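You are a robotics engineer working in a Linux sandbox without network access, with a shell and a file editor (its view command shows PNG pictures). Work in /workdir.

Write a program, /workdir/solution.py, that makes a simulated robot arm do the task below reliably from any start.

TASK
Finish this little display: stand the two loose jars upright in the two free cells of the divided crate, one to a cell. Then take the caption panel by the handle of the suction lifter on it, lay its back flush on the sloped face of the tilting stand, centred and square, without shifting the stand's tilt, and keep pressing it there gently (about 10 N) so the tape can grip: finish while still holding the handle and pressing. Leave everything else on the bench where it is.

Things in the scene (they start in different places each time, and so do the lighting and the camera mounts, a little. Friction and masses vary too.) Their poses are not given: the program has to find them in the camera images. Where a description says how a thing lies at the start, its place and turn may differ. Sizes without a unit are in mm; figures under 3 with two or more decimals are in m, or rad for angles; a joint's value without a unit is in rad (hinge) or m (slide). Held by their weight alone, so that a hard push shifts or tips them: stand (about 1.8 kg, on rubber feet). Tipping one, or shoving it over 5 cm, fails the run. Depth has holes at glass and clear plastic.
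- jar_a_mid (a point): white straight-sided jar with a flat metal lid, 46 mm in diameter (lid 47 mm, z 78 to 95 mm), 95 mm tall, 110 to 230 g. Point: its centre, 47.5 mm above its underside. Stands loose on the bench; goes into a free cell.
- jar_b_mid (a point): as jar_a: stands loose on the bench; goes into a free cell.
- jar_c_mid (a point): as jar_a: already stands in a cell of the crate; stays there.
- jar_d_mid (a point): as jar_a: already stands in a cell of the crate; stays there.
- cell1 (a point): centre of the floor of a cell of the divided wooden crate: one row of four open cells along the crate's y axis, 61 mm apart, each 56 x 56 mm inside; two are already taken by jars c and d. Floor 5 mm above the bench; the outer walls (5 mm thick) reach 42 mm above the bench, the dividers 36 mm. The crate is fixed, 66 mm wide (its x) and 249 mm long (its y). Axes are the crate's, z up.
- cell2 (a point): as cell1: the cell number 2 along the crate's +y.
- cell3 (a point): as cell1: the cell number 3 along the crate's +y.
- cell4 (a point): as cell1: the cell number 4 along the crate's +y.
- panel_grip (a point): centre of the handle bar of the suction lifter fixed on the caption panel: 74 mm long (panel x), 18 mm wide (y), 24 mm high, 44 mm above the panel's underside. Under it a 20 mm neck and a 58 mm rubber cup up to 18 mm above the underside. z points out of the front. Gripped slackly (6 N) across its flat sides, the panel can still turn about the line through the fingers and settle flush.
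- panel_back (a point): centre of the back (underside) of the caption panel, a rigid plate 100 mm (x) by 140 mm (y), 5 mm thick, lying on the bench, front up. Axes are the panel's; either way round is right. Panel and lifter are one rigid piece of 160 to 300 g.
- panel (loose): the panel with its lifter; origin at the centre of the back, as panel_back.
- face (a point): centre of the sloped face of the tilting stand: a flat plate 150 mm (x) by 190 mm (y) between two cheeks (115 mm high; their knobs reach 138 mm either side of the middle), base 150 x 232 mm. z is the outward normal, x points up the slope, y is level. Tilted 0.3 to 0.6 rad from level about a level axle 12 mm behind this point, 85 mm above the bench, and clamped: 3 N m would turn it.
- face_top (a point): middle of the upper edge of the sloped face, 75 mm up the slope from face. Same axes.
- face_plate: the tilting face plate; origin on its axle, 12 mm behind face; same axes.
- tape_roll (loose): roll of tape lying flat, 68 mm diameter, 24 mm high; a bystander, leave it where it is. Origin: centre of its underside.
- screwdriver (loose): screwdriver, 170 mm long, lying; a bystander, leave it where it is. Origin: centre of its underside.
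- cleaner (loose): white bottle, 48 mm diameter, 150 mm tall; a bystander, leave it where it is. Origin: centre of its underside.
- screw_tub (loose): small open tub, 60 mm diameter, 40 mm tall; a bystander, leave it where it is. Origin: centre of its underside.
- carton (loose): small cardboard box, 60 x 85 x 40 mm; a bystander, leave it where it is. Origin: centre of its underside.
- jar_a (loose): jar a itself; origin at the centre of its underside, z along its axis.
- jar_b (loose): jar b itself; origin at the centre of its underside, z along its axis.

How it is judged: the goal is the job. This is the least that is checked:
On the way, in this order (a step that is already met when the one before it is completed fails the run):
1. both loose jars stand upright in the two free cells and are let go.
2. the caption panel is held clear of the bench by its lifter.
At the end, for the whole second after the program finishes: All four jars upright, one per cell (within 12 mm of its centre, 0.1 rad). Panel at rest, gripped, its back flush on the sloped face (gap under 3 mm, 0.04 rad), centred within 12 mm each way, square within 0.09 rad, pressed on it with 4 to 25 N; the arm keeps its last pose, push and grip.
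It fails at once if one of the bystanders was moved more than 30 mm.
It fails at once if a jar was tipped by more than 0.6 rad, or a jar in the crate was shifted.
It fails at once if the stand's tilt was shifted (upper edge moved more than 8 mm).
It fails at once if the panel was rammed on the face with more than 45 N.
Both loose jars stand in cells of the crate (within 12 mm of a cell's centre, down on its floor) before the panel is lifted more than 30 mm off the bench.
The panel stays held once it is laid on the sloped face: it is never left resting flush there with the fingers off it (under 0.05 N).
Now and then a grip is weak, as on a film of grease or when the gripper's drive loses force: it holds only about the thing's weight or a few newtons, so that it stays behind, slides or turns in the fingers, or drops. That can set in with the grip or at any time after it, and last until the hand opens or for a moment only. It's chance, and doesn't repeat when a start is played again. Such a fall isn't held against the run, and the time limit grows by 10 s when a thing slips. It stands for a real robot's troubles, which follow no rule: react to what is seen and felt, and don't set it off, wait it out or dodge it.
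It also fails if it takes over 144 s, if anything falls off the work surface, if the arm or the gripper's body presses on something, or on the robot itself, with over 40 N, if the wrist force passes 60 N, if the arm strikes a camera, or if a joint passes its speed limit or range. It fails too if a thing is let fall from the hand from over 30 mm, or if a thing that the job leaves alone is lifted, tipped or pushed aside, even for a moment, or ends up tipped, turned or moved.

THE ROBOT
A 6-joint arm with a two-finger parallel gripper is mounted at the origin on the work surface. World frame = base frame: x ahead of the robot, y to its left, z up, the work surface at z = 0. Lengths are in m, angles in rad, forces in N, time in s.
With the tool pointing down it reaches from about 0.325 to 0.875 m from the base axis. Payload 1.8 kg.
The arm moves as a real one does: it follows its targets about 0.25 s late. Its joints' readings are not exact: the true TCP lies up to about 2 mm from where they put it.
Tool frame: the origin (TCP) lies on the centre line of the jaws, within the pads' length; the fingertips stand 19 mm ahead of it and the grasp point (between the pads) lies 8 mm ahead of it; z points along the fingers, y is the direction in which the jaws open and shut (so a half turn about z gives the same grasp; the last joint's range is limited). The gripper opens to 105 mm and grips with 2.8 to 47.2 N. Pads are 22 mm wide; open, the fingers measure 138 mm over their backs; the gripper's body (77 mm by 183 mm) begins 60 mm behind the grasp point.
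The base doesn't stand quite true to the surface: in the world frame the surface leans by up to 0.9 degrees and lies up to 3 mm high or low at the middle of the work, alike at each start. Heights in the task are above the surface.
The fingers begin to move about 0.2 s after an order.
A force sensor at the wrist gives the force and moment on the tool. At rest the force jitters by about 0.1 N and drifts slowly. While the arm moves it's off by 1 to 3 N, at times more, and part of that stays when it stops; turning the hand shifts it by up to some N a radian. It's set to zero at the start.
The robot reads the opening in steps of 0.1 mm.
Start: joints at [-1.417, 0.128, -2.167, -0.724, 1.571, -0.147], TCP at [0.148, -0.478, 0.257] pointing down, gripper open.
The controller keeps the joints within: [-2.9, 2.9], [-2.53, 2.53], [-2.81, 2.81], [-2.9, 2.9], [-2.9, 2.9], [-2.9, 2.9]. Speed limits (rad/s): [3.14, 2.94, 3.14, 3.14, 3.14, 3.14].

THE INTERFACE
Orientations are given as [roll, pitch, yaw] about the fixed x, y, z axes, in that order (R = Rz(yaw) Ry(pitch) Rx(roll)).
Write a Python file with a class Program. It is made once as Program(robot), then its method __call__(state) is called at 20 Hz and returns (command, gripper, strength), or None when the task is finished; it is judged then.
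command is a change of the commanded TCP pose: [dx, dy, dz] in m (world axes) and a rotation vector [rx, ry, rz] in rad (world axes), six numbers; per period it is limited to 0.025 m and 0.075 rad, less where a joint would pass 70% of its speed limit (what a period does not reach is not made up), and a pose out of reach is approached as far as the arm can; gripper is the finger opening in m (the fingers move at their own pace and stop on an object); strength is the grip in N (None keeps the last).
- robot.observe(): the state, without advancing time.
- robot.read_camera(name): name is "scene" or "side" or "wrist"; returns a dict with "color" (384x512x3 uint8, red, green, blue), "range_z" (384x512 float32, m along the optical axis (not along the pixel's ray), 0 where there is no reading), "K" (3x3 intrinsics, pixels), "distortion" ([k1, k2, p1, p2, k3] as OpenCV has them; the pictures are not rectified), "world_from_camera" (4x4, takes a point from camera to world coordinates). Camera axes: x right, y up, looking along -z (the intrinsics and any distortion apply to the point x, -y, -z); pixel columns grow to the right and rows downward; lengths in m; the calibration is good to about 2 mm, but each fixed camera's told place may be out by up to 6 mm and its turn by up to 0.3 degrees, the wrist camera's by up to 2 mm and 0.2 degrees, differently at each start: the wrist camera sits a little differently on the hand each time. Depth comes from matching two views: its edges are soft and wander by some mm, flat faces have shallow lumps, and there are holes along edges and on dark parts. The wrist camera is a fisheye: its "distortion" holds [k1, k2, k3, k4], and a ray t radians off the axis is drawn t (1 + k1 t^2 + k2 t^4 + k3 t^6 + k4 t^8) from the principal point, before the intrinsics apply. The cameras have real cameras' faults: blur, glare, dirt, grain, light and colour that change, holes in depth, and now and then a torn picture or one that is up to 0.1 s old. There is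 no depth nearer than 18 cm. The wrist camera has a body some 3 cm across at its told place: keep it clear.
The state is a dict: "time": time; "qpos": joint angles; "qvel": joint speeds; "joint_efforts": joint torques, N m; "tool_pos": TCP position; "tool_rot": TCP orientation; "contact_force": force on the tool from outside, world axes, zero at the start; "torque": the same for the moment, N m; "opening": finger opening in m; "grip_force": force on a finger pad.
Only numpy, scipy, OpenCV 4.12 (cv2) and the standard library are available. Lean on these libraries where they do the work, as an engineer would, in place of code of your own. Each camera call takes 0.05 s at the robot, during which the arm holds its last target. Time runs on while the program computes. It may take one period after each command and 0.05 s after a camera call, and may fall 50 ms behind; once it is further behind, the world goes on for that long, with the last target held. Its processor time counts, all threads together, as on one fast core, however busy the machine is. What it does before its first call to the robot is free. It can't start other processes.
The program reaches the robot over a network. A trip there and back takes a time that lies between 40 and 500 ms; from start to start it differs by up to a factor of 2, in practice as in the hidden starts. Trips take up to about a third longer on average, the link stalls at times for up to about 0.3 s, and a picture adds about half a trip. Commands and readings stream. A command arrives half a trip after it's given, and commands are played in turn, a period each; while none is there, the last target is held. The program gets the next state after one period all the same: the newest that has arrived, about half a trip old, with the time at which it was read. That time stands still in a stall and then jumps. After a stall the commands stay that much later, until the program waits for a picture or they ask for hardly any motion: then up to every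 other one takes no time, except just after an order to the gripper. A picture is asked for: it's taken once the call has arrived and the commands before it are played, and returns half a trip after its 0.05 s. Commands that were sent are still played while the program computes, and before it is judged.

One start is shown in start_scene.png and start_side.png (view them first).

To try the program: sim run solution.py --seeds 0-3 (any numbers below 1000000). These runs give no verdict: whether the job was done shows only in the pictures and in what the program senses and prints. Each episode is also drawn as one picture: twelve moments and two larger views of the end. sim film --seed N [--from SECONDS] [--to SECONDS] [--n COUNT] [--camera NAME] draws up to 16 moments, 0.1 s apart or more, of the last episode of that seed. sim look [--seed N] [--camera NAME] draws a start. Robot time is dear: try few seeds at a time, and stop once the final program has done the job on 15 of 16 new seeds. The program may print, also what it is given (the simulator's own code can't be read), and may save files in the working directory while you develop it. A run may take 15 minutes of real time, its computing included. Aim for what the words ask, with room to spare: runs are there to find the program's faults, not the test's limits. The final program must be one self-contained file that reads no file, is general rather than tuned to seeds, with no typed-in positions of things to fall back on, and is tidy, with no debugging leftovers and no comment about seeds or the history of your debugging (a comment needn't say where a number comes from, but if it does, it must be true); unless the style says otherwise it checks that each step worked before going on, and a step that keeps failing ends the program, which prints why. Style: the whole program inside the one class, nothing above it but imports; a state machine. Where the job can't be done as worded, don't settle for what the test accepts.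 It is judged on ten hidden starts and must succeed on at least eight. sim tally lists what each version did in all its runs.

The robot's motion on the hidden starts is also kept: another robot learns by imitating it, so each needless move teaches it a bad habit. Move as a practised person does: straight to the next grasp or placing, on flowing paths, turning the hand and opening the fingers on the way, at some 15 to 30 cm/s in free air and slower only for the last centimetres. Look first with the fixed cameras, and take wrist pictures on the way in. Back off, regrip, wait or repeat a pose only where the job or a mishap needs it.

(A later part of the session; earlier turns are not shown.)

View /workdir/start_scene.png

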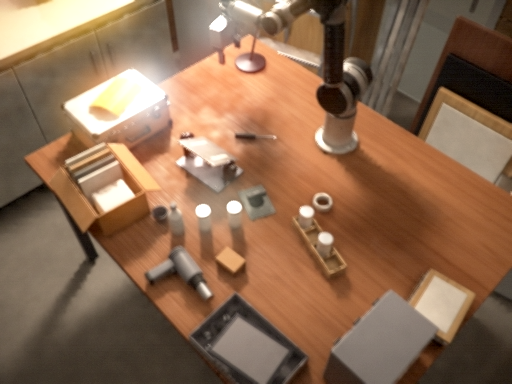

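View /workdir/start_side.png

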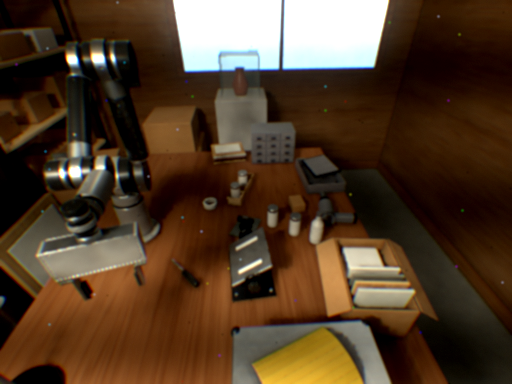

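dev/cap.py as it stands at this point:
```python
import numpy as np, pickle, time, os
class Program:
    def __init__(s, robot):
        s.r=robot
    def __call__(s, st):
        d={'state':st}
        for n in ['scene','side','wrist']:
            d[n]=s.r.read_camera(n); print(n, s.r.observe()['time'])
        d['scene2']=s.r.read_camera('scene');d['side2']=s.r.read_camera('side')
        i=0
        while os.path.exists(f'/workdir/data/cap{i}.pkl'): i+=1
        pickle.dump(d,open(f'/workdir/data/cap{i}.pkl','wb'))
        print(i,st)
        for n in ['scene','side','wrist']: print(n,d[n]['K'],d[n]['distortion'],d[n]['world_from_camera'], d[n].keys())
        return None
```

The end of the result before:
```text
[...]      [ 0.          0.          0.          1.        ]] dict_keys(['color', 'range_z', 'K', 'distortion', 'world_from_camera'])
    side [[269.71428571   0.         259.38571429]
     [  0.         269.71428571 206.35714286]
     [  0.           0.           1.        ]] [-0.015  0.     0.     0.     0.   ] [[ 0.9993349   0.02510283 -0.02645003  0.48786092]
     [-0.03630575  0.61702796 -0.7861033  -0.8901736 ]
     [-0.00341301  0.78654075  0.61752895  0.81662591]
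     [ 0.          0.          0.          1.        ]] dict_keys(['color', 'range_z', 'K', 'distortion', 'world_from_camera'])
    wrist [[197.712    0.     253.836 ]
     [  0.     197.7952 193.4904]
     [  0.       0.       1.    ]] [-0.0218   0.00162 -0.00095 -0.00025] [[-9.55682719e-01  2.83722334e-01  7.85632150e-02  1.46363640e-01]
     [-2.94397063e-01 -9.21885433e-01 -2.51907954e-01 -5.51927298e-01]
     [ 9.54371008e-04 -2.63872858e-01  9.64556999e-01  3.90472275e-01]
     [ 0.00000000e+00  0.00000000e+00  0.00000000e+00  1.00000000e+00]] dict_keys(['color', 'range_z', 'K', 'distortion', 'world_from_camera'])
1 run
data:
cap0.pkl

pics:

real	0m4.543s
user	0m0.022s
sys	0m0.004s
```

```bash
cd /workdir; sed -i '/print(i,st)/d; /for n in .*: print(n,d/d' dev/cap.py; sim run dev/cap.py --seeds 1-11 | grep -v peaks | tr '\n' ' '
cat > dev/util.py <<'E'
import numpy as np, cv2, pickle
def load(i): return pickle.load(open(f'/workdir/data/cap{i}.pkl','rb'))
def cloud(c):
    h,w=c['range_z'].shape
    uv=np.stack(np.meshgrid(np.arange(w),np.arange(h)),-1).reshape(-1,1,2).astype(np.float64)
    D=np.asarray(c['distortion'],float)
    n=(cv2.fisheye.undistortPoints(uv,c['K'],D) if len(D)==4 else cv2.undistortPoints(uv,c['K'],D)).reshape(h,w,2)
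    z=c['range_z']
    p=np.stack([n[...,0]*z,-n[...,1]*z,-z],-1)
    T=c['world_from_camera']
    return p@T[:3,:3].T+T[:3,3], z>0
def hm(P,col,res=0.002,x0=0.1,x1=1.0,y0=-0.6,y1=0.6,zmax=0.16,r=1):
    H=np.zeros((int((x1-x0)/res),int((y1-y0)/res),3),np.uint8); C=H.copy()
    o=np.argsort(P[:,2]);P=P[o];col=col[o]
    m=(P[:,2]<0.25)&(P[:,2]>-0.03);P=P[m];col=col[m]
    cm=cv2.applyColorMap(np.clip((P[:,2]+0.01)/(zmax+.01)*255,0,255).astype(np.uint8)[:,None],cv2.COLORMAP_TURBO)[:,0]
    i=((P[:,0]-x0)/res).astype(int);j=((P[:,1]-y0)/res).astype(int)
    m=(i>=0)&(i<H.shape[0]-r)&(j>=0)&(j<H.shape[1]-r)
    I=np.stack([i[m]+a for a in range(r+1) for b in range(r+1)],1).ravel();J=np.stack([j[m]+b for a in range(r+1) for b in range(r+1)],1).ravel()
    H[I,J]=np.repeat(cm[m],(r+1)**2,0);C[I,J]=np.repeat(col[m][:,::-1],(r+1)**2,0)
    return H,C
E
cat > dev/v1.py <<'E'
from util import *
for n in ['scene','side']:
  ims=[load(i)[n]['color'][...,::-1] for i in range(12)]
  cv2.imwrite(f'/workdir/pics/all_{n}.png',np.vstack([np.hstack(ims[k*4:k*4+4]) for k in range(3)]))
d=load(0);rows=[]
for n in ['scene','side']:
    P,ok=cloud(d[n]);rows.append(np.hstack(hm(P[ok],d[n]['color'][ok],res=0.0015,r=2)))
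cv2.imwrite('/workdir/pics/hm.png',np.vstack(rows))
cv2.imwrite('/workdir/pics/w.png',d['wrist']['color'][...,::-1])
E
python3 dev/v1.py
```

View /workdir/pics/all_scene.png

View /workdir/pics/all_side.png

View /workdir/pics/hm.png

View /workdir/pics/w.png

```text
seed 1: ran (4.36 s)   printed:     scene 0.425     side 1.0417     wrist 1.6583 seed 2: ran (4.12 s)   printed:     scene 0.3917     side 0.9583     wrist 1.5083 seed 3: ran (4.69 s)   printed:     scene 0.4667     side 1.15     wrist 1.825 seed 4: ran (5.09 s)   printed:     scene 0.5333     side 1.2833     wrist 2.0417 seed 5: ran (3.58 s)   printed:     scene 0.325     side 0.775     wrist 1.2333 seed 6: ran (4.25 s)   printed:     scene 0.4167     side 1.0     wrist 1.5917 seed 7: ran (3.64 s)   printed:     scene 0.325     side 0.8     wrist 1.2583 seed 8: ran (4.41 s)   printed:     scene 0.4333     side 1.0667     wrist 1.675 seed 9: ran (3.52 s)   printed:     scene 0.3167     side 0.75     wrist 1.2 seed 10: ran (4.59 s)   printed:     scene 0.4583     side 1.1167     wrist 1.7833 seed 11: ran (5.14 s)   printed:     scene 0.5333     side 1.3     wrist 2.0667 11 run
```

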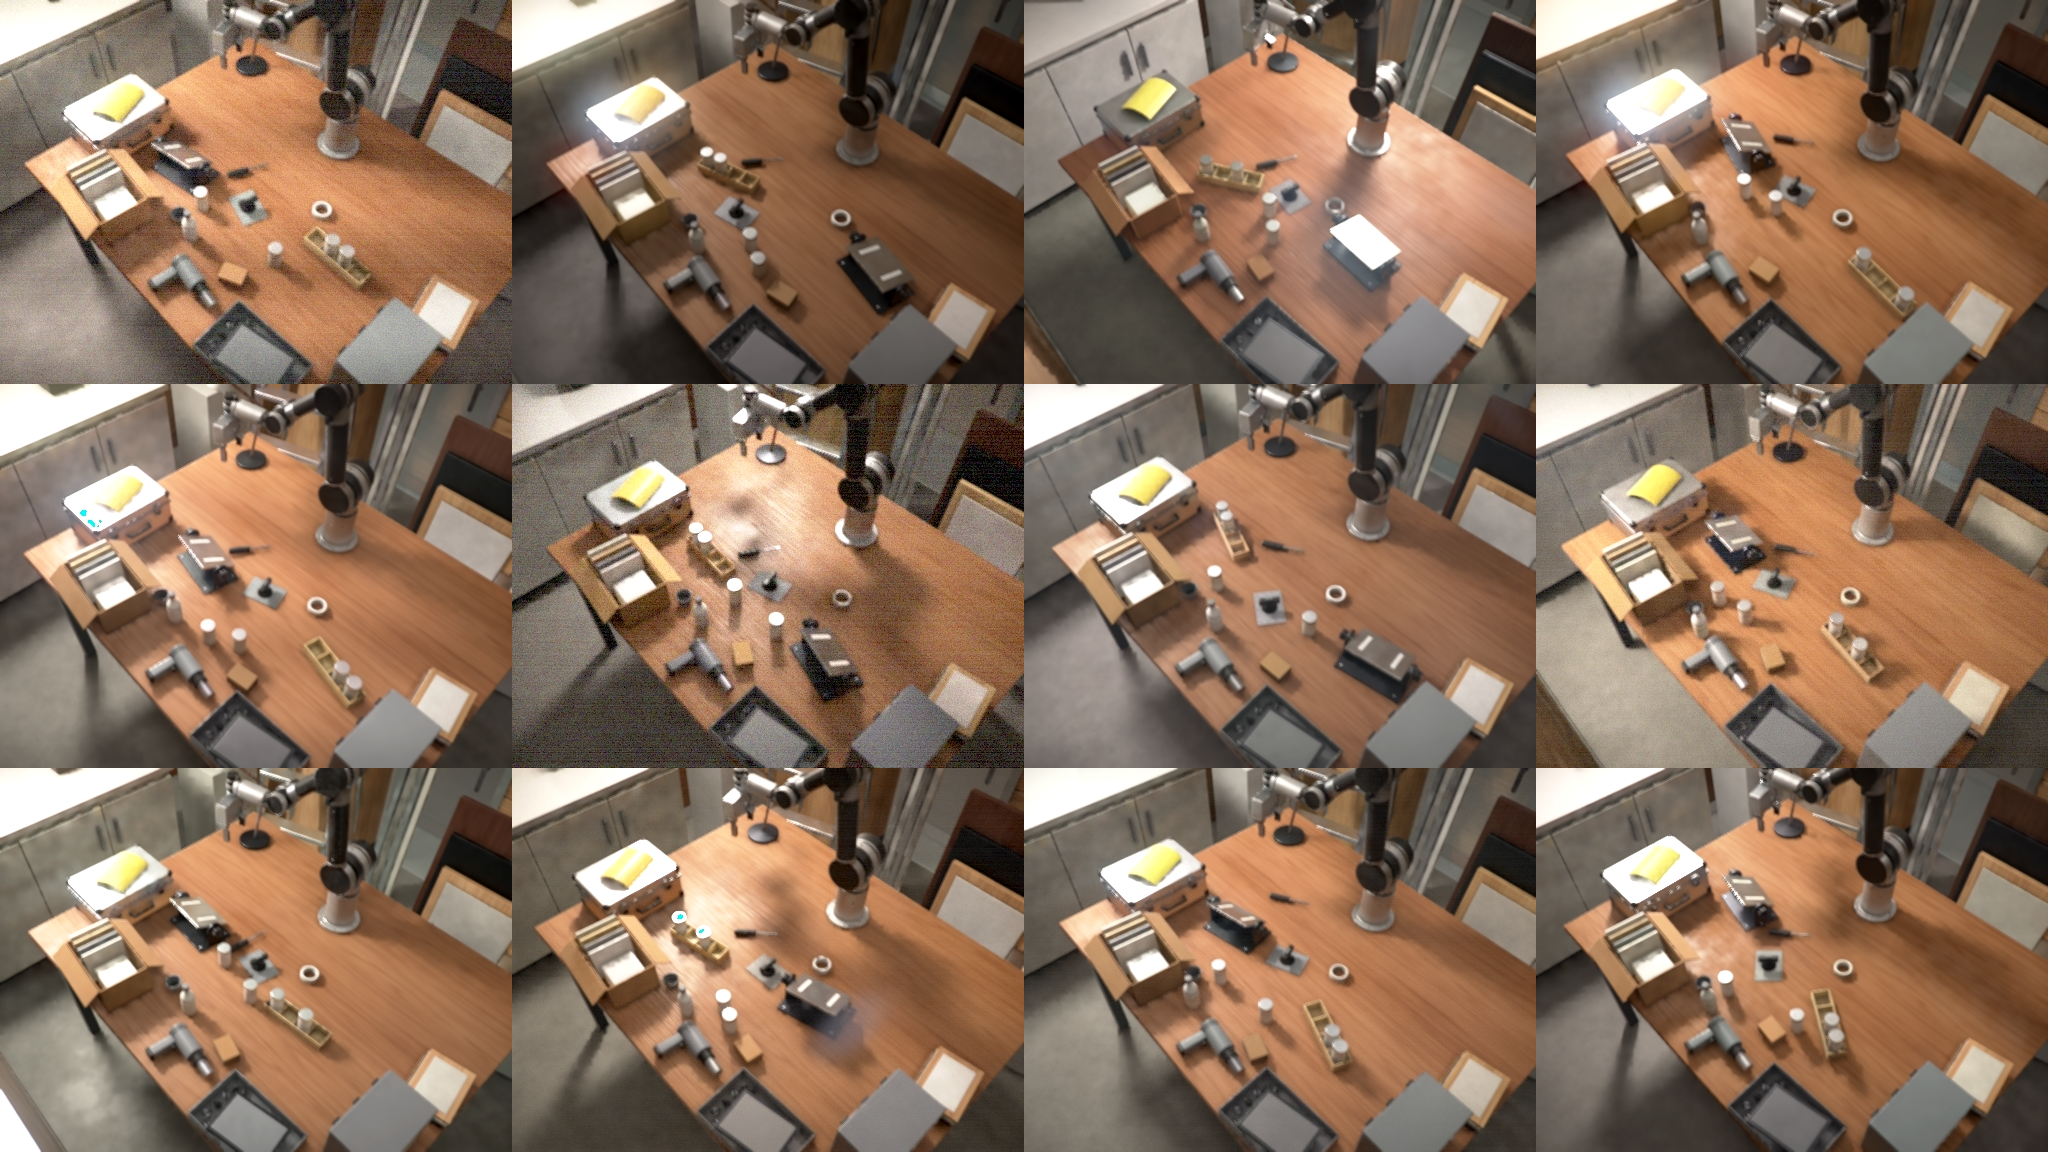

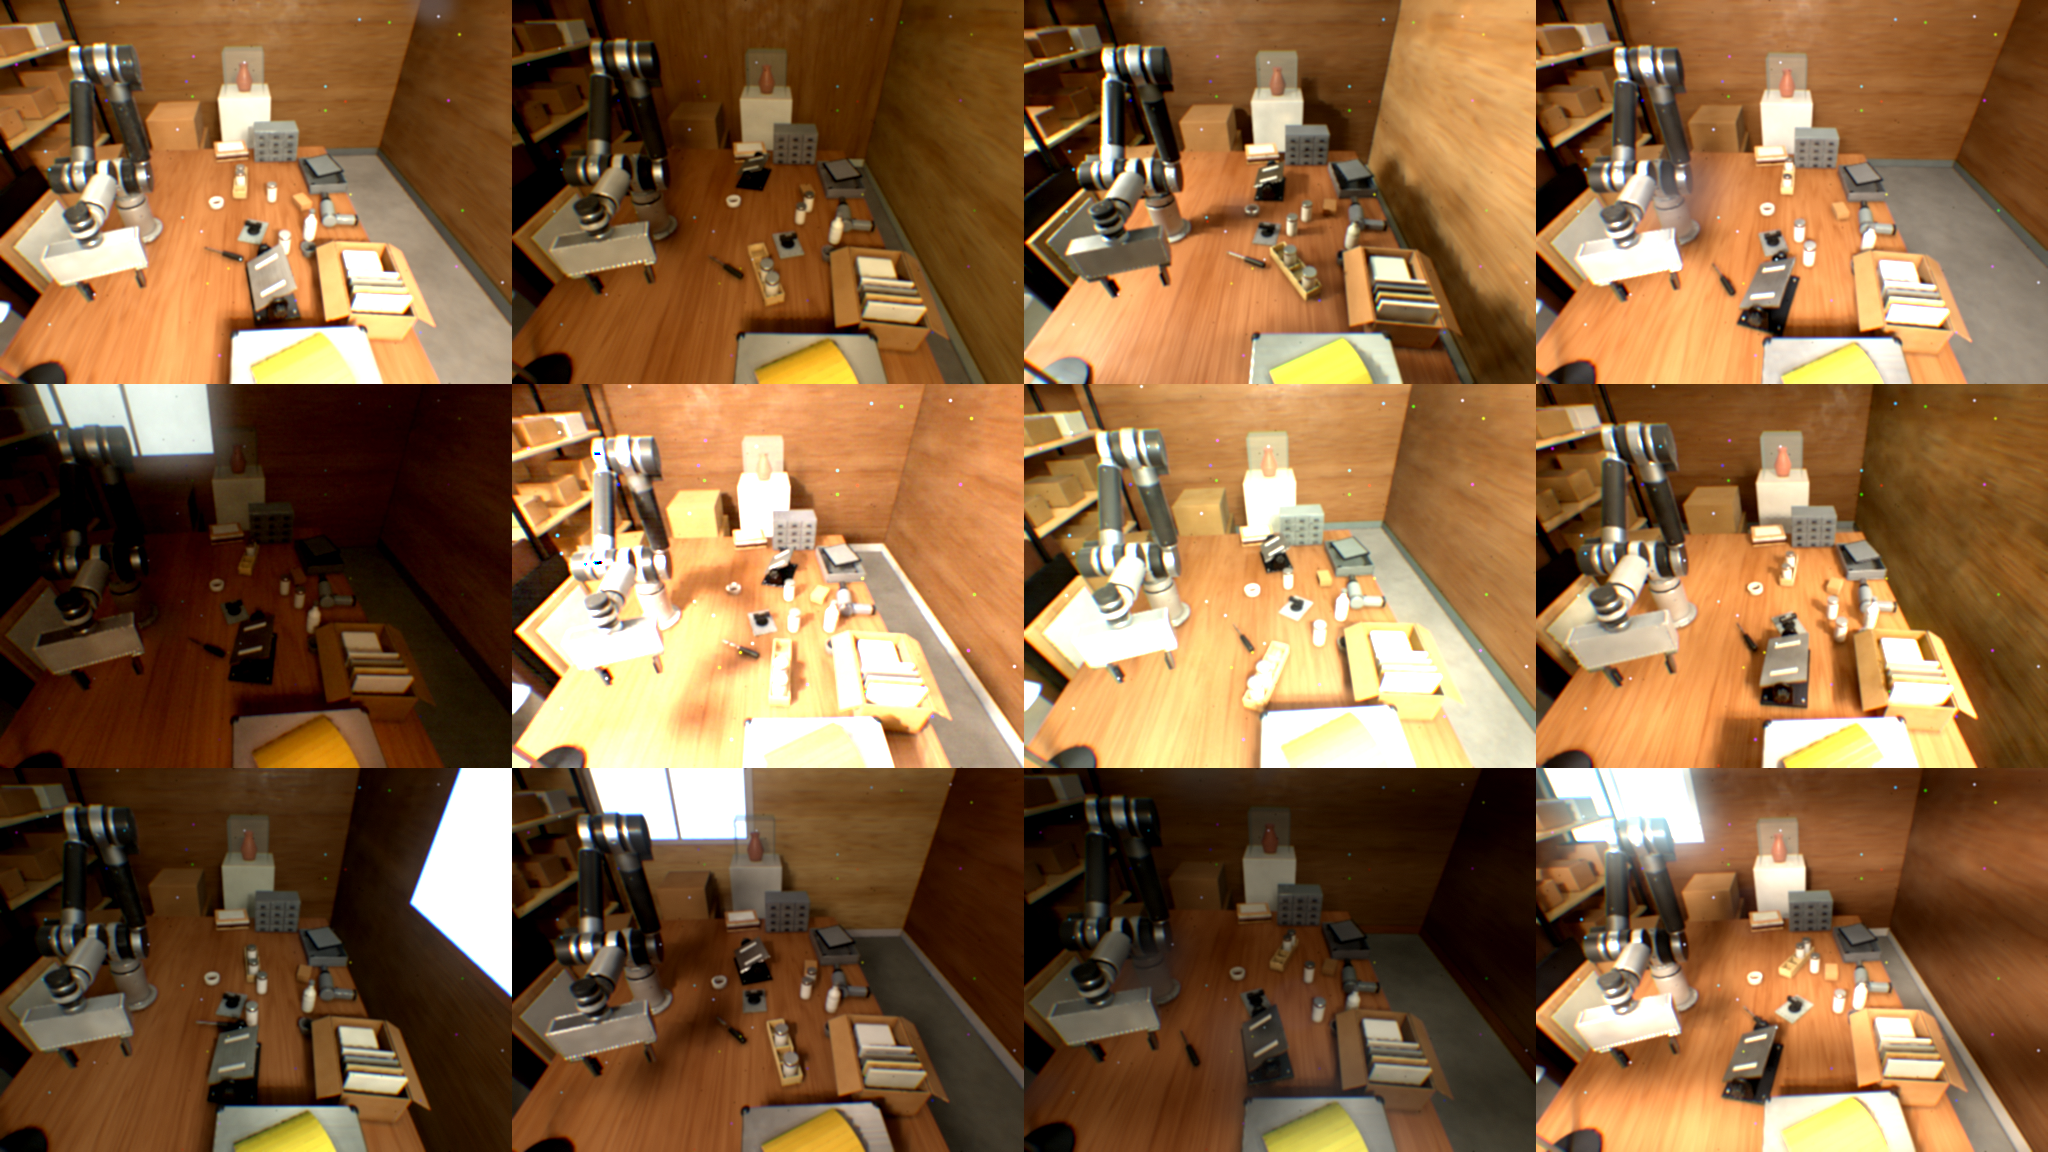

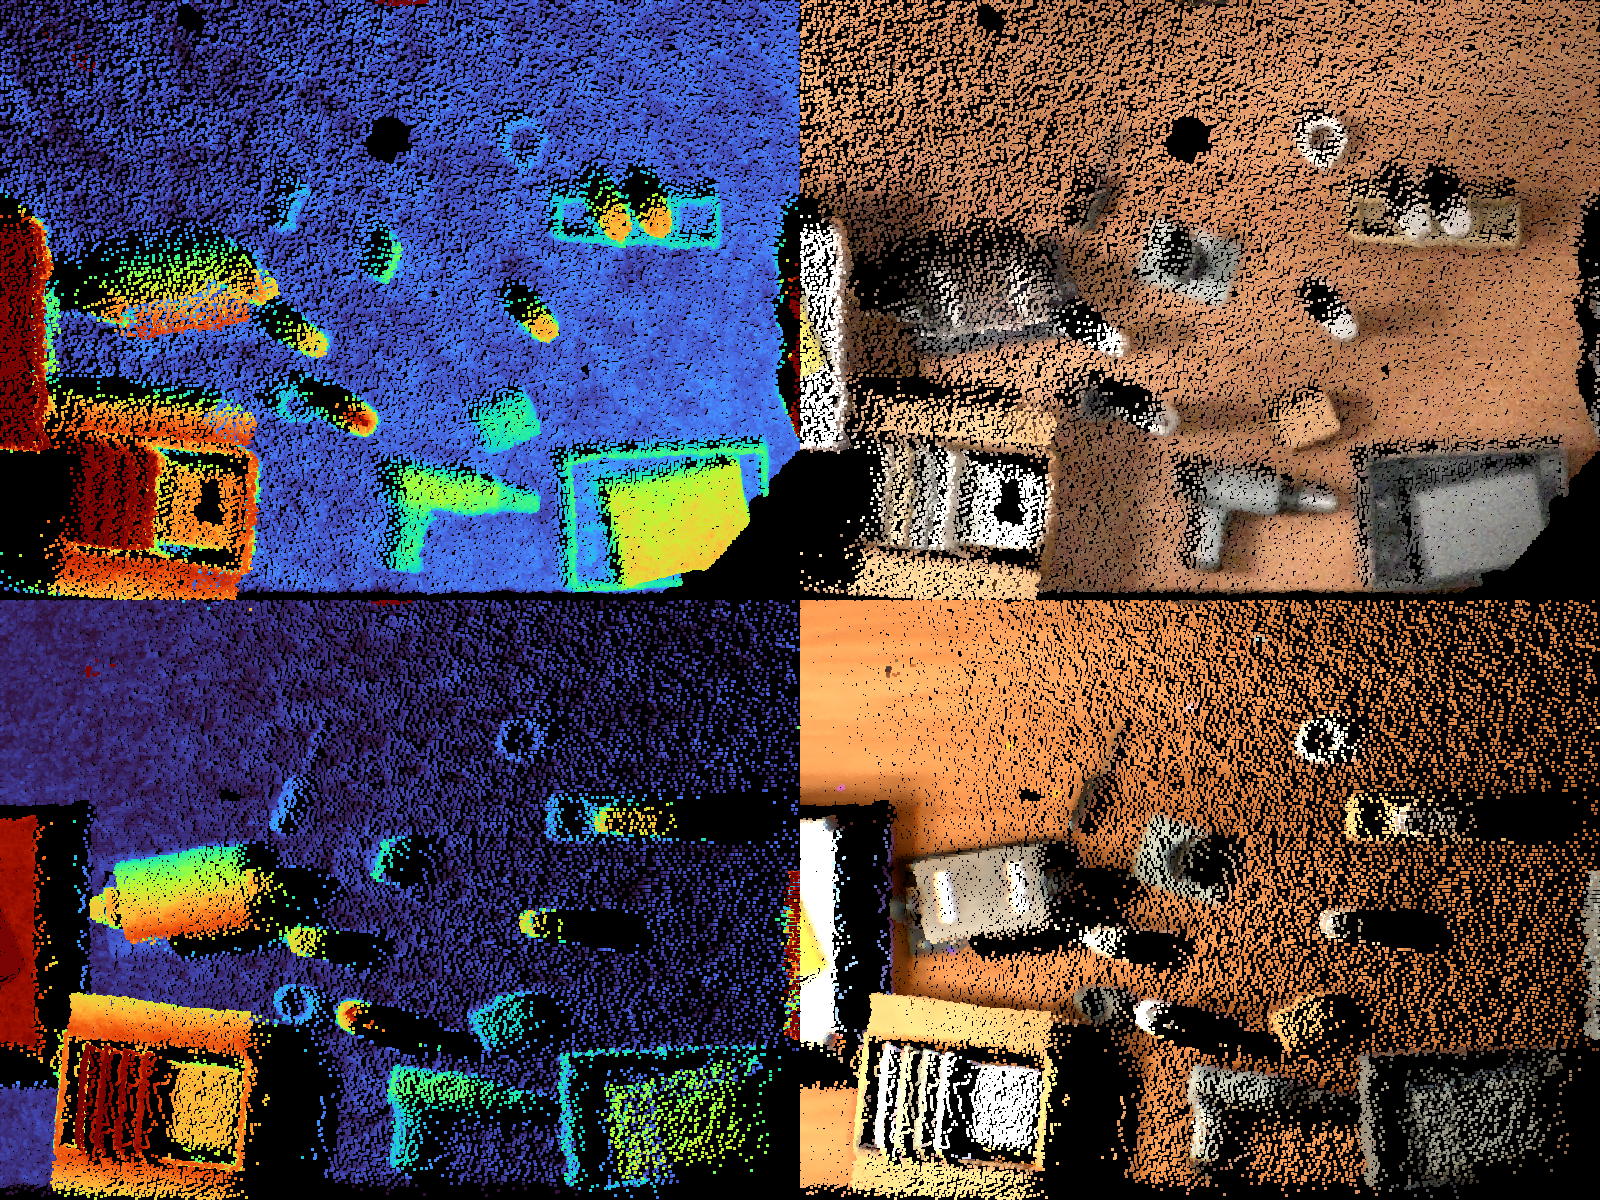

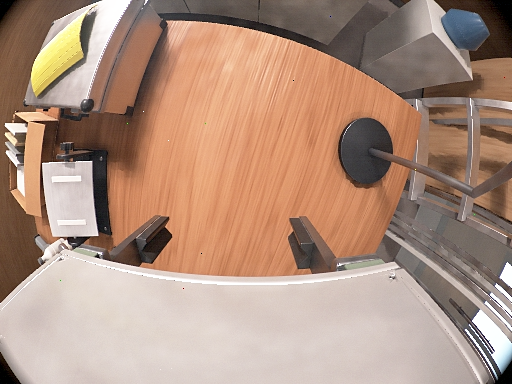

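```bash
cd /workdir; cat > dev/v2.py <<'E'
from util import *
import time
def plane(P):
    m=(abs(P[:,2])<0.03)&(P[:,0]>0.15)&(P[:,0]<0.9)&(abs(P[:,1])<0.55)
    Q=P[m];A=np.c_[Q[:,:2]-[.55,0],np.ones(len(Q))];k=np.ones(len(Q),bool)
    for t in [.015,.008,.005,.005,.004]:
        c=np.linalg.lstsq(A[k],Q[k,2],rcond=None)[0];r=Q[:,2]-A@c;k=abs(r)<t
    return c,r[k].std()
res=0.003
X,Y=np.meshgrid(np.arange(.2,.9,res),np.arange(-.55,.55,res),indexing='ij')
def proj(c,W):
    T=c['world_from_camera'];p=(W-T[:3,3])@T[:3,:3];x=p[...,0]/-p[...,2];y=p[...,1]/p[...,2]
    s=1+c['distortion'][0]*(x*x+y*y);K=c['K']
    return (K[0,0]*x*s+K[0,2]).astype('f'),(K[1,1]*y*s+K[1,2]).astype('f')
ims=[]
for i in range(12):
    d=load(i);L=np.arange(0,.2,.003);V=[]
    for n in ['scene','side']:
        P,ok=cloud(d[n]);c,s=plane(P[ok]);print(i,n,(c*1000).round(1),round(s*1000,1),end=' ')
        h=(P[...,2]-(P[...,0]-.55)*c[0]-P[...,1]*c[1]-c[2]).astype('f');h[~ok]=np.nan
        zb=(X-.55)*c[0]+Y*c[1]+c[2]
        V.append(np.array([cv2.remap(h,*proj(d[n],np.stack([X,Y,zb+z],-1)),cv2.INTER_NEAREST,borderValue=np.nan)-z for z in L]))
    print()
    def top(occ): return (occ*L[:,None,None]).max(0)
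    Hs=[top(V[0]>0),top(V[1]>0),top(np.fmin(V[0],V[1])>0)]
    ims.append([cv2.applyColorMap(np.clip(H/.16*255,0,255).astype('u1'),cv2.COLORMAP_TURBO) for H in Hs])
cv2.imwrite('/workdir/pics/hm.png',np.vstack([np.hstack([ims[k*4+j][2] for j in range(4)]) for k in range(3)]+[np.hstack([ims[j][a] for j in range(4)]) for a in (0,1)]))
E
python3 dev/v2.py
```

View /workdir/pics/hm.png

```text
0 scene [7.  5.9 7. ] 2.2 0 side [ 6.2  5.5 -1.9] 2.1 
1 scene [10.  2.  1.] 2.2 1 side [ 9.7 -0.5 -4. ] 2.1 
2 scene [11.6  4.7 -6.3] 2.2 2 side [ 6.4  4.  -0.5] 2.1 
3 scene [ 6.8  6.5 -1.5] 2.2 3 side [13.1  5.   0.9] 2.1 
4 scene [4.1 1.5 6. ] 2.2 4 side [ 7.1  4.9 -0.9] 2.1 
5 scene [8.9 2.  5.1] 2.2 5 side [11.1  6.   0.9] 2.1 
6 scene [6.2 4.9 1.6] 2.2 6 side [8.4 3.6 1.2] 2.1 
7 scene [11.3  4.   0. ] 2.2 7 side [12.4  2.8  4.2] 2.1 
8 scene [13.4 -0.9  4.4] 2.2 8 side [ 8.4  0.9 -1.8] 2.1 
9 scene [9.4 7.2 1.4] 2.2 9 side [ 6.   7.8 -3. ] 2.1 
10 scene [10.6  4.5  0.1] 2.2 10 side [8.5 5.4 1.8] 2.0 
11 scene [ 7.7  1.5 -0.4] 2.2 11 side [10.8  4.6  2.5] 2.1
```

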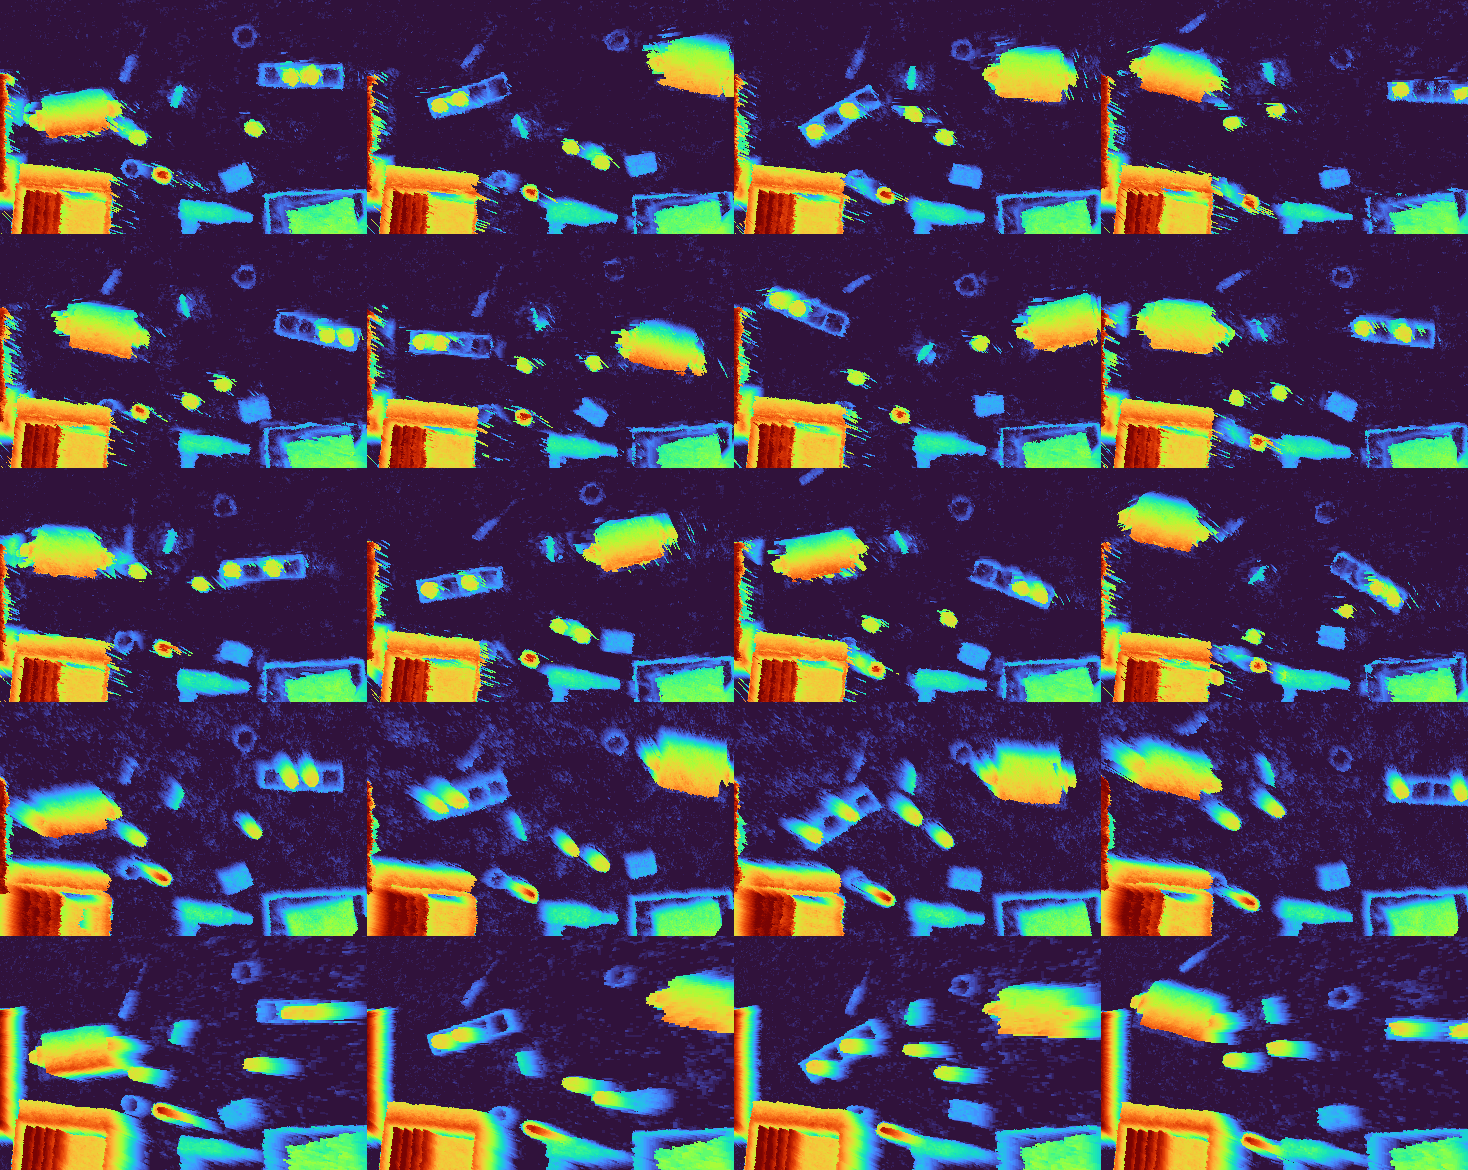

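```bash
cd /workdir; cat > dev/coarse.py <<'E'
import cv2
import numpy as np
from scipy import ndimage, optimize
from scipy.spatial.transform import Rotation

class Coarse:
    GRID = 0.004
    ORIGIN = np.array([0.10, -0.66])
    SHAPE = (210, 330)
    def __init__(self):
        self.xy = np.stack(np.indices(self.SHAPE), -1) * self.GRID + self.ORIGIN
    @staticmethod
    def cloud(pic):
        depth = pic["range_z"]
        rows, cols = depth.shape
        uv = np.stack(np.meshgrid(np.arange(cols), np.arange(rows)), -1).reshape(-1, 1, 2).astype(np.float32)
        dist = np.asarray(pic["distortion"], float)
        undistort = cv2.fisheye.undistortPoints if len(dist) == 4 else cv2.undistortPoints
        ray = undistort(uv, pic["K"], dist).reshape(rows, cols, 2)
        local = np.dstack([ray[..., 0], -ray[..., 1], -np.ones_like(depth)]) * np.where(depth > 0, depth, np.nan)[..., None]
        pose = pic["world_from_camera"]
        return local @ pose[:3, :3].T + pose[:3, 3]
    @staticmethod
    def fit_plane(points, bands, plane=None):
        design = np.c_[points[:, :2], np.ones(len(points))]
        plane = np.zeros(3) if plane is None else plane
        for band in bands:
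            near = np.abs(points[:, 2] - design @ plane) < band
            plane = np.linalg.lstsq(design[near], points[near, 2], rcond=None)[0]
        return plane
    def height_map(self, pics):
        levels = np.arange(0.002, 0.23, 0.004)
        margin = np.full((len(levels),) + self.SHAPE, np.nan, np.float32)
        planes=[]
        for pic in pics:
            pts = self.cloud(pic)
            flat = pts[::3, ::3].reshape(-1, 3)
            plane = self.fit_plane(flat[np.all((flat[:, :2] > self.xy[0,0]) & (flat[:, :2] < self.xy[-1,-1]), axis=1)], (0.03, 0.012, 0.006, 0.005))
            planes.append(plane)
            above = (pts[..., 2] - pts[..., :2] @ plane[:2] - plane[2]).astype(np.float32)
            above = cv2.undistort(above, pic["K"], np.asarray(pic["distortion"]))
            camera = pic["K"] @ np.diag([1, -1, -1]) @ np.linalg.inv(pic["world_from_camera"])[:3]
            g, (x0, y0) = self.GRID, self.ORIGIN
            for k, z in enumerate(levels):
                sheet = np.array([[0, g, x0], [g, 0, y0], [g * plane[1], g * plane[0], plane @ [x0, y0, 1] + z], [0, 0, 1]])
                hit = cv2.warpPerspective(above, camera @ sheet, self.SHAPE[::-1], flags=cv2.INTER_NEAREST | cv2.WARP_INVERSE_MAP, borderValue=np.nan)
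                margin[k] = np.fmin(margin[k], hit - z)
        height = ((margin > 0) * (levels[:, None, None] + 0.002).astype(np.float32)).max(0)
        self.bench=np.mean(planes,0)
        return cv2.medianBlur(height, 3)
    def kernel(self, shape, reach, yaw=0.0):
        n=int(reach/self.GRID)
        x, y = np.mgrid[-n:n+1, -n:n+1] * self.GRID
        c, s = np.cos(yaw), np.sin(yaw)
        mask = shape(c*x+s*y, c*y-s*x).astype(np.float32)
        return mask/mask.sum()
    def share(self, image, shape, reach, yaw=0.0):
        return cv2.filter2D(image.astype(np.float32), -1, self.kernel(shape, reach, yaw), borderType=cv2.BORDER_CONSTANT)
    def peaks(self, score, count, apart):
        score = score.copy(); found=[]
        for _ in range(count):
            at = np.unravel_index(score.argmax(), score.shape)
            found.append((self.xy[at], score[at]))
            score[np.linalg.norm(self.xy - self.xy[at], axis=-1) < apart] = -np.inf
        return found
    def sample(self, image, xy):
        return ndimage.map_coordinates(image, np.moveaxis((xy - self.ORIGIN) / self.GRID, -1, 0), order=1, output=np.float32)
    @staticmethod
    def placed(poses, local):
        poses=np.asarray(poses)
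        z = poses[..., 0, None] + 1j*poses[..., 1, None] + np.exp(1j*poses[..., 2, None]) * (local[:, 0] + 1j*local[:, 1])
        return np.stack([z.real, z.imag], -1)
    @staticmethod
    def outline(hx, hy, step=0.008):
        xs = np.linspace(-hx, hx, int(2*hx/step)+2); ys = np.linspace(-hy, hy, int(2*hy/step)+2)
        return np.array([(x, s*hy) for x in xs for s in (-1,1)] + [(s*hx, y) for y in ys for s in (-1,1)])
    @staticmethod
    def around(pose, *spans):
        return np.asarray(pose) + np.stack(np.meshgrid(*spans), -1).reshape(-1, 3)
    def find_jars(self, h):
        lid = np.abs(h - 0.096) < 0.014
        score = (self.share(lid, lambda x, y: np.hypot(x, y) < 0.019, 0.02)
                 - self.share(h > 0.075, lambda x, y: np.abs(np.hypot(x, y) - 0.036) < 0.006, 0.044)
                 - 2*self.share(h > 0.118, lambda x, y: np.hypot(x, y) < 0.024, 0.024))
        return self.peaks(cv2.GaussianBlur(score,(0,0),1), 6, 0.04)
    def find_crate(self, h, jars):
        wall = cv2.GaussianBlur((h > 0.02).astype(np.float32), (0,0), 0.8)
        rim, outside = self.outline(0.028, 0.12), self.outline(0.045, 0.137)
        best=(-1,)
        for a in range(len(jars)):
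            for b in range(a):
                d = jars[a]-jars[b]; n=int(round(np.linalg.norm(d)/0.061))
                if not 1<=n<=3: continue
                u=d/np.linalg.norm(d)
                for first in range(4-n):
                    mid=(jars[a]+jars[b])/2-u*0.061*(first+n/2-1.5)
                    s=np.linspace(-0.006,0.006,5)
                    poses=self.around([*mid,np.arctan2(u[1],u[0])-np.pi/2],s,s,np.linspace(-.2,.2,11)/n)
                    sc=self.sample(wall,self.placed(poses,rim)).mean(1)-self.sample(wall,self.placed(poses,outside)).mean(1)
                    if sc.max()>best[0]: best=(sc.max(),poses[sc.argmax()],(first,first+n),(a,b))
        return best
    def find_panel(self, h):
        bar = ((h > 0.038) & (h < 0.066)).astype(np.float32)
        tall=(h>0.025).astype(np.float32)
        score = (self.share(bar, lambda x, y: np.hypot(x, y) < 0.012, 0.012)
                 - 2*self.share(tall, lambda x, y: np.abs(np.hypot(x, y) - 0.05) < 0.006, 0.056))
        s=np.linspace(-0.016,0.016,9); out=[]
        top=self.outline(0.03,0.003); beside=np.vstack([self.outline(0.045,0.024),self.outline(0.048,0.06,.016)])
        for xy,_ in self.peaks(score,4,0.05):
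            poses=self.around([*xy,0],s,s,np.arange(0,np.pi,0.13))
            sc=self.sample(bar,self.placed(poses,top)).mean(1)-2*self.sample(tall,self.placed(poses,beside)).mean(1)
            out.append((sc.max(),poses[sc.argmax()]))
        return sorted(out,key=lambda o:-o[0])
    def find_stand(self,h):
        n=12; x,y=np.mgrid[-n:n+1,-n:n+1]*self.GRID
        disc=self.kernel(lambda x,y:np.hypot(x,y)<0.05,0.0481); var=(disc*x*x).sum()
        mean,gx,gy=(cv2.filter2D(h,-1,k) for k in (disc,disc*x/var,disc*y/var))
        rough=np.sqrt(np.maximum(cv2.filter2D(h*h,-1,disc)-mean**2-(gx**2+gy**2)*var,0))
        tilt=np.arctan(np.hypot(gx,gy))
        cost=rough+0.3*np.abs(mean-0.097)+0.1*np.maximum(np.abs(tilt-.45)-.17,0)
        at=np.unravel_index(cost.argmin(),cost.shape)
        slope=np.array([gx[at],gy[at]])
        plane=np.r_[slope,mean[at]-slope@self.xy[at]]
        pts=np.dstack([self.xy,h])
        plane=self.fit_plane(pts[np.linalg.norm(self.xy-self.xy[at],axis=-1)<0.06],(.008,.005),plane)
        t=np.arctan(np.hypot(*plane[:2])); yaw=np.arctan2(plane[1],plane[0])
        on=((np.abs(h-self.xy@plane[:2]-plane[2])<0.007)).astype(np.float32)
        s=self.share(on,lambda x,y:(abs(x)<0.075*np.cos(t))&(abs(y)<0.095),0.125,yaw)
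        s[np.linalg.norm(self.xy-self.xy[at],axis=-1)>0.08]=0
        (xy,sc),=self.peaks(cv2.GaussianBlur(s,(0,0),1.5),1,0)
        return xy,yaw,t,plane@[*xy,1],sc,cost.min()
E
cat > dev/v3.py <<'E'
from util import *
from coarse import *
import time
cv2.setNumThreads(1)
C=Coarse();ims=[]
for i in range(12):
    d=load(i);t=time.time();h=C.height_map([d['scene'],d['side']]);t1=time.time()
    J=C.find_jars(h);cr=C.find_crate(h,[j for j,s in J[:4]]);pn=C.find_panel(h);st=C.find_stand(h)
    print(i,round(t1-t,2),round(time.time()-t1,2),'J',[round(float(s),2) for j,s in J],'cr',round(cr[0],2),cr[2],'pn',[round(float(p[0]),2) for p in pn],'st',np.round(st[0],3),np.round(st[1:],3))
    im=cv2.resize(cv2.applyColorMap(np.clip(h/.2*255,0,255).astype('u1'),cv2.COLORMAP_TURBO),None,fx=2,fy=2)
    def pl(p):
        for q in np.atleast_2d(p): cv2.circle(im,tuple(int(v) for v in ((q-C.ORIGIN)/C.GRID*2+.5)[::-1]),1,(255,255,255),-1)
    for j,s in J[:4]: pl(j)
    pl(C.placed(cr[1],C.outline(.033,.1245)));pl(C.placed(pn[0][1],C.outline(.05,.07)));pl(C.placed([*st[0],st[1]],C.outline(.075*np.cos(st[2]),.095)))
    ims.append(im)
cv2.imwrite('/workdir/pics/hm.png',np.vstack([np.hstack(ims[k*3:k*3+3]) for k in range(4)]))
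E
OMP_NUM_THREADS=1 python3 dev/v3.py
```

View /workdir/pics/hm.png

```text
0 0.11 0.08 J [0.91, 0.89, 0.78, 0.78, 0.62, 0.53] cr 0.88 (1, 2) pn [0.99, 0.84, 0.63, 0.57] st [ 0.536 -0.328] [0.09  0.604 0.09  0.891 0.002]
1 0.08 0.07 J [0.91, 0.89, 0.83, 0.81, 0.59, 0.42] cr 0.72 (0, 1) pn [0.99, 0.77, 0.6, 0.36] st [0.404 0.436] [-0.265  0.328  0.094  0.918  0.002]
2 0.08 0.07 J [0.95, 0.93, 0.93, 0.88, 0.62, 0.54] cr 0.84 (0, 2) pn [0.98, 0.7, 0.69, 0.64] st [0.428 0.34 ] [-0.128  0.289  0.094  0.903  0.002]
3 0.08 0.07 J [0.93, 0.92, 0.83, 0.8, 0.59, 0.55] cr 0.6 (0, 3) pn [0.96, 0.81, 0.8, 0.38] st [ 0.424 -0.328] [-0.248  0.494  0.095  0.927  0.002]
4 0.08 0.08 J [0.91, 0.86, 0.81, 0.78, 0.62, 0.54] cr 0.81 (0, 1) pn [0.97, 0.81, 0.58, 0.51] st [ 0.488 -0.244] [-0.254  0.475  0.095  0.9    0.002]
5 0.08 0.08 J [0.87, 0.84, 0.76, 0.75, 0.6, 0.52] cr 0.7 (2, 3) pn [0.85, 0.67, 0.67, 0.58] st [0.54  0.336] [-0.223  0.579  0.091  0.847  0.002]
6 0.09 0.08 J [0.91, 0.84, 0.8, 0.77, 0.57, 0.39] cr 0.78 (2, 3) pn [0.89, 0.85, 0.61, 0.34] st [0.464 0.432] [0.243 0.431 0.093 0.854 0.002]
7 0.09 0.08 J [0.94, 0.94, 0.93, 0.81, 0.53, 0.42] cr 0.84 (1, 3) pn [0.84, 0.68, 0.55, 0.28] st [ 0.48  -0.308] [-0.065  0.34   0.093  0.929  0.003]
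8 0.08 0.08 J [0.93, 0.93, 0.92, 0.89, 0.53, 0.46] cr 0.82 (1, 3) pn [0.99, 0.83, 0.56, 0.25] st [ 0.456 -0.348] [0.004 0.391 0.093 0.835 0.002]
9 0.08 0.08 J [0.95, 0.92, 0.89, 0.87, 0.52, 0.51] cr 0.85 (0, 2) pn [1.0, 0.84, 0.74, 0.71] st [0.424 0.236] [0.23  0.437 0.094 0.889 0.002]
10 0.08 0.07 J [0.93, 0.84, 0.8, 0.77, 0.59, 0.49] cr 0.73 (0, 1) pn [0.99, 0.92, 0.68, 0.54] st [ 0.456 -0.296] [0.202 0.609 0.091 0.926 0.002]
11 0.1 0.08 J [0.89, 0.8, 0.73, 0.73, 0.59, 0.57] cr 0.73 (0, 1) pn [0.85, 0.79, 0.61, 0.44] st [ 0.368 -0.36 ] [-0.279  0.494  0.093  0.904  0.002]
```

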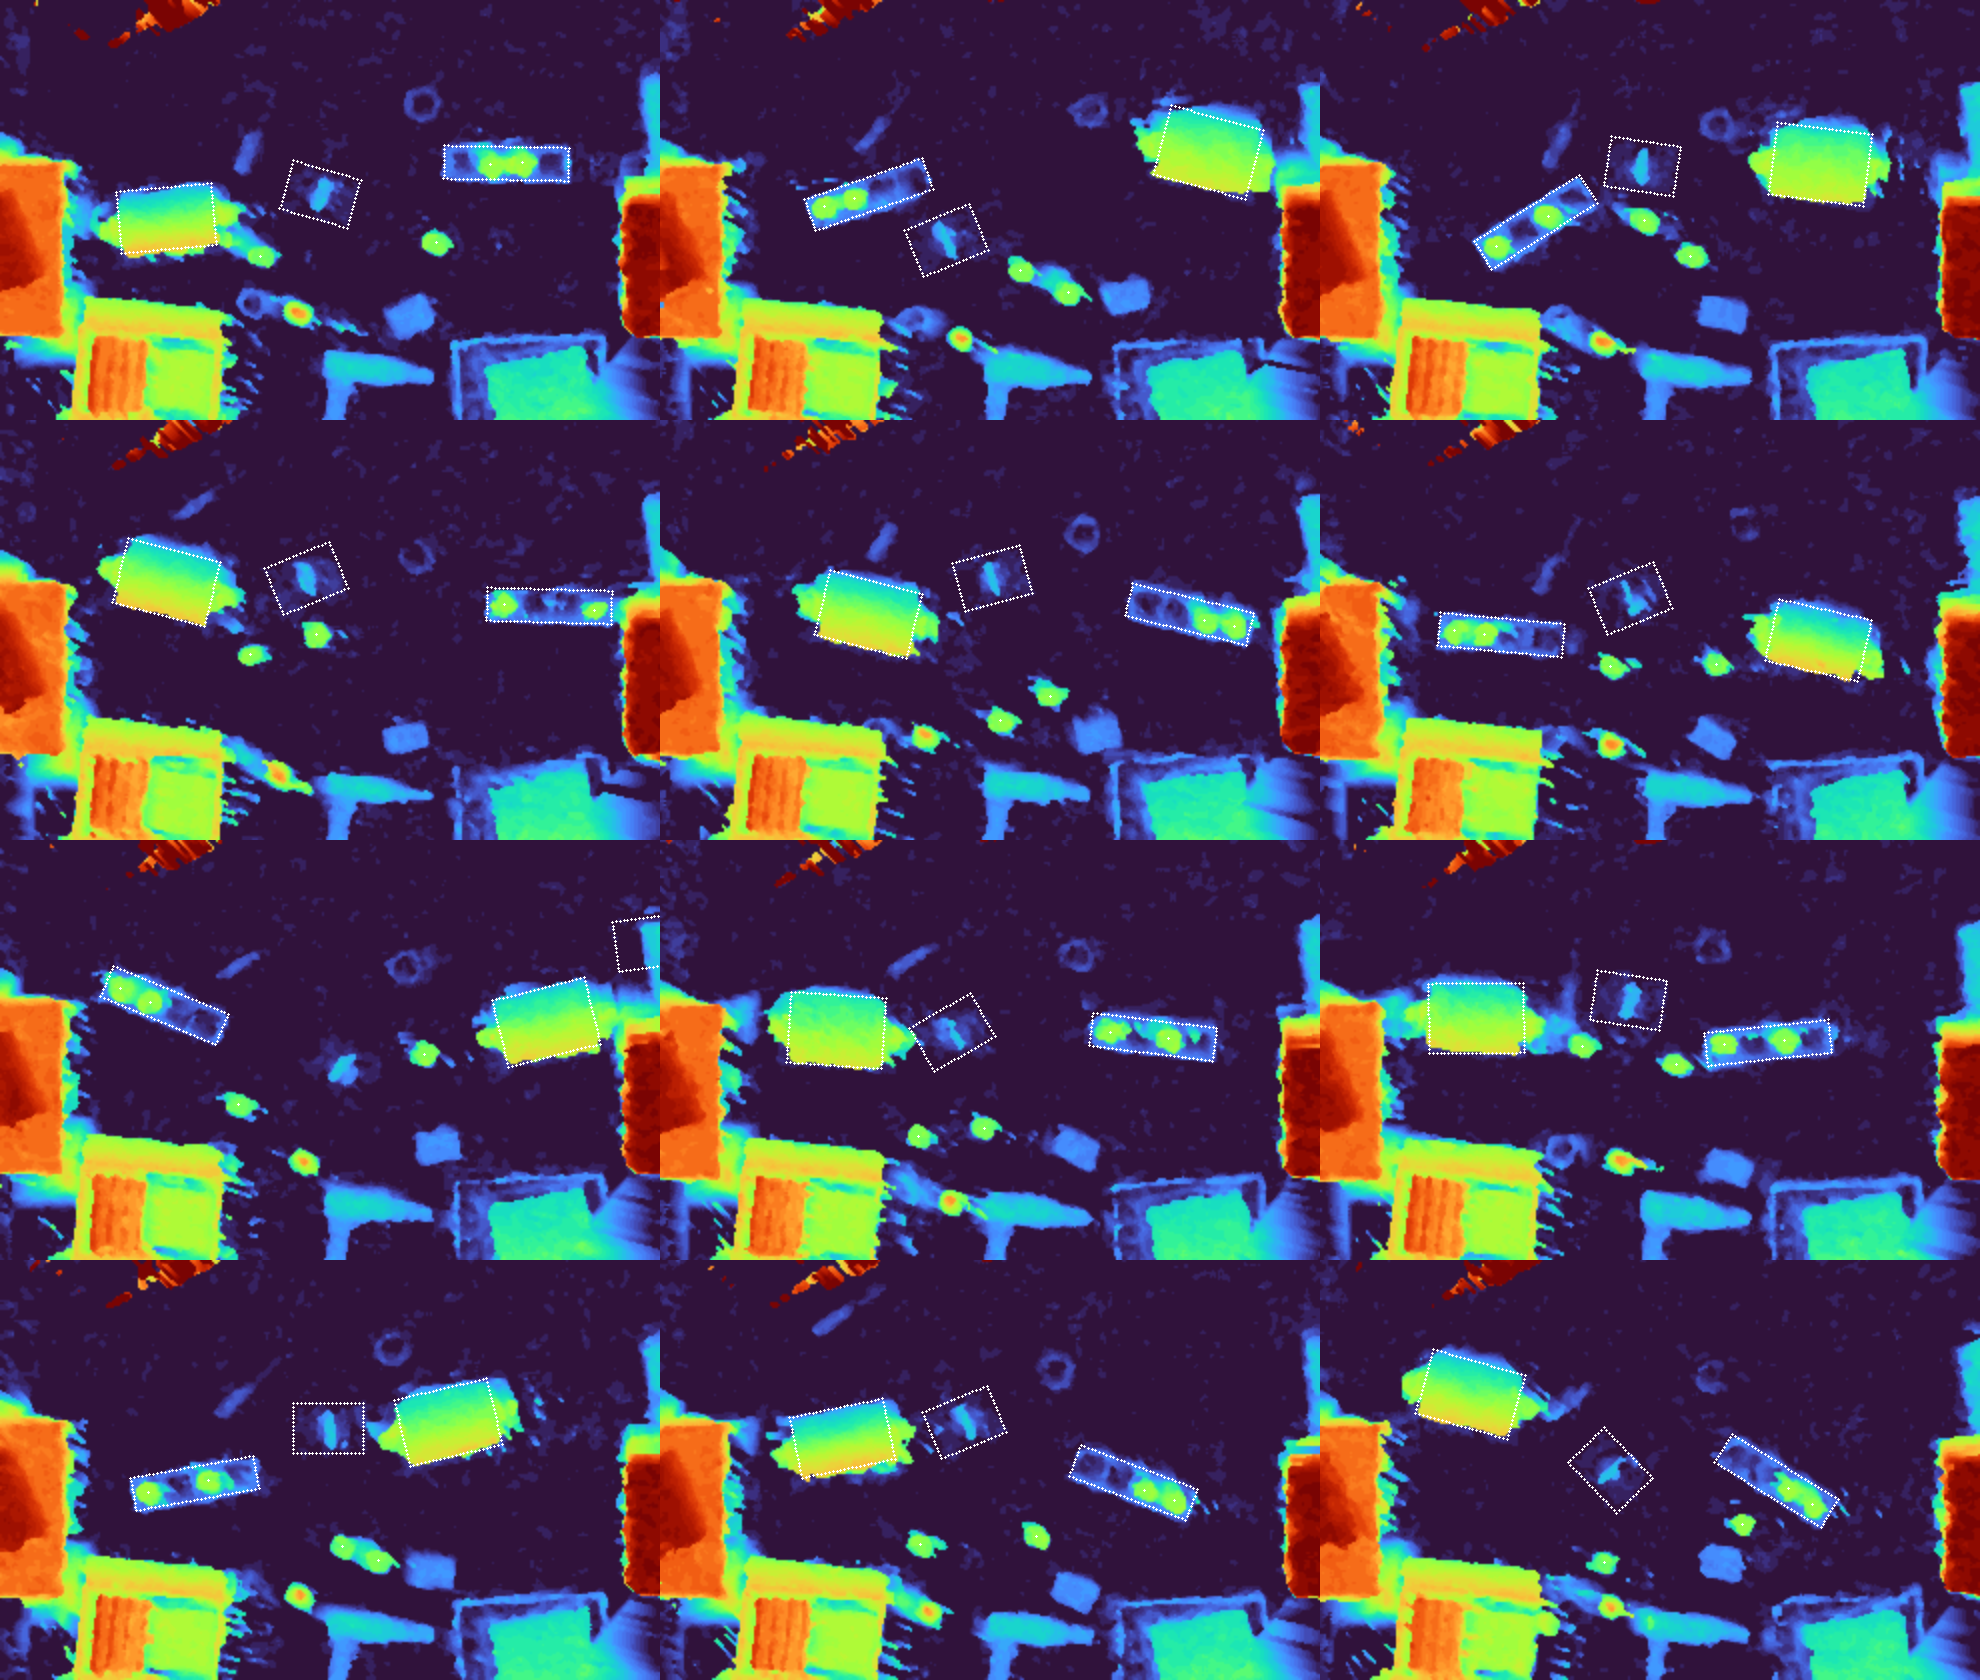

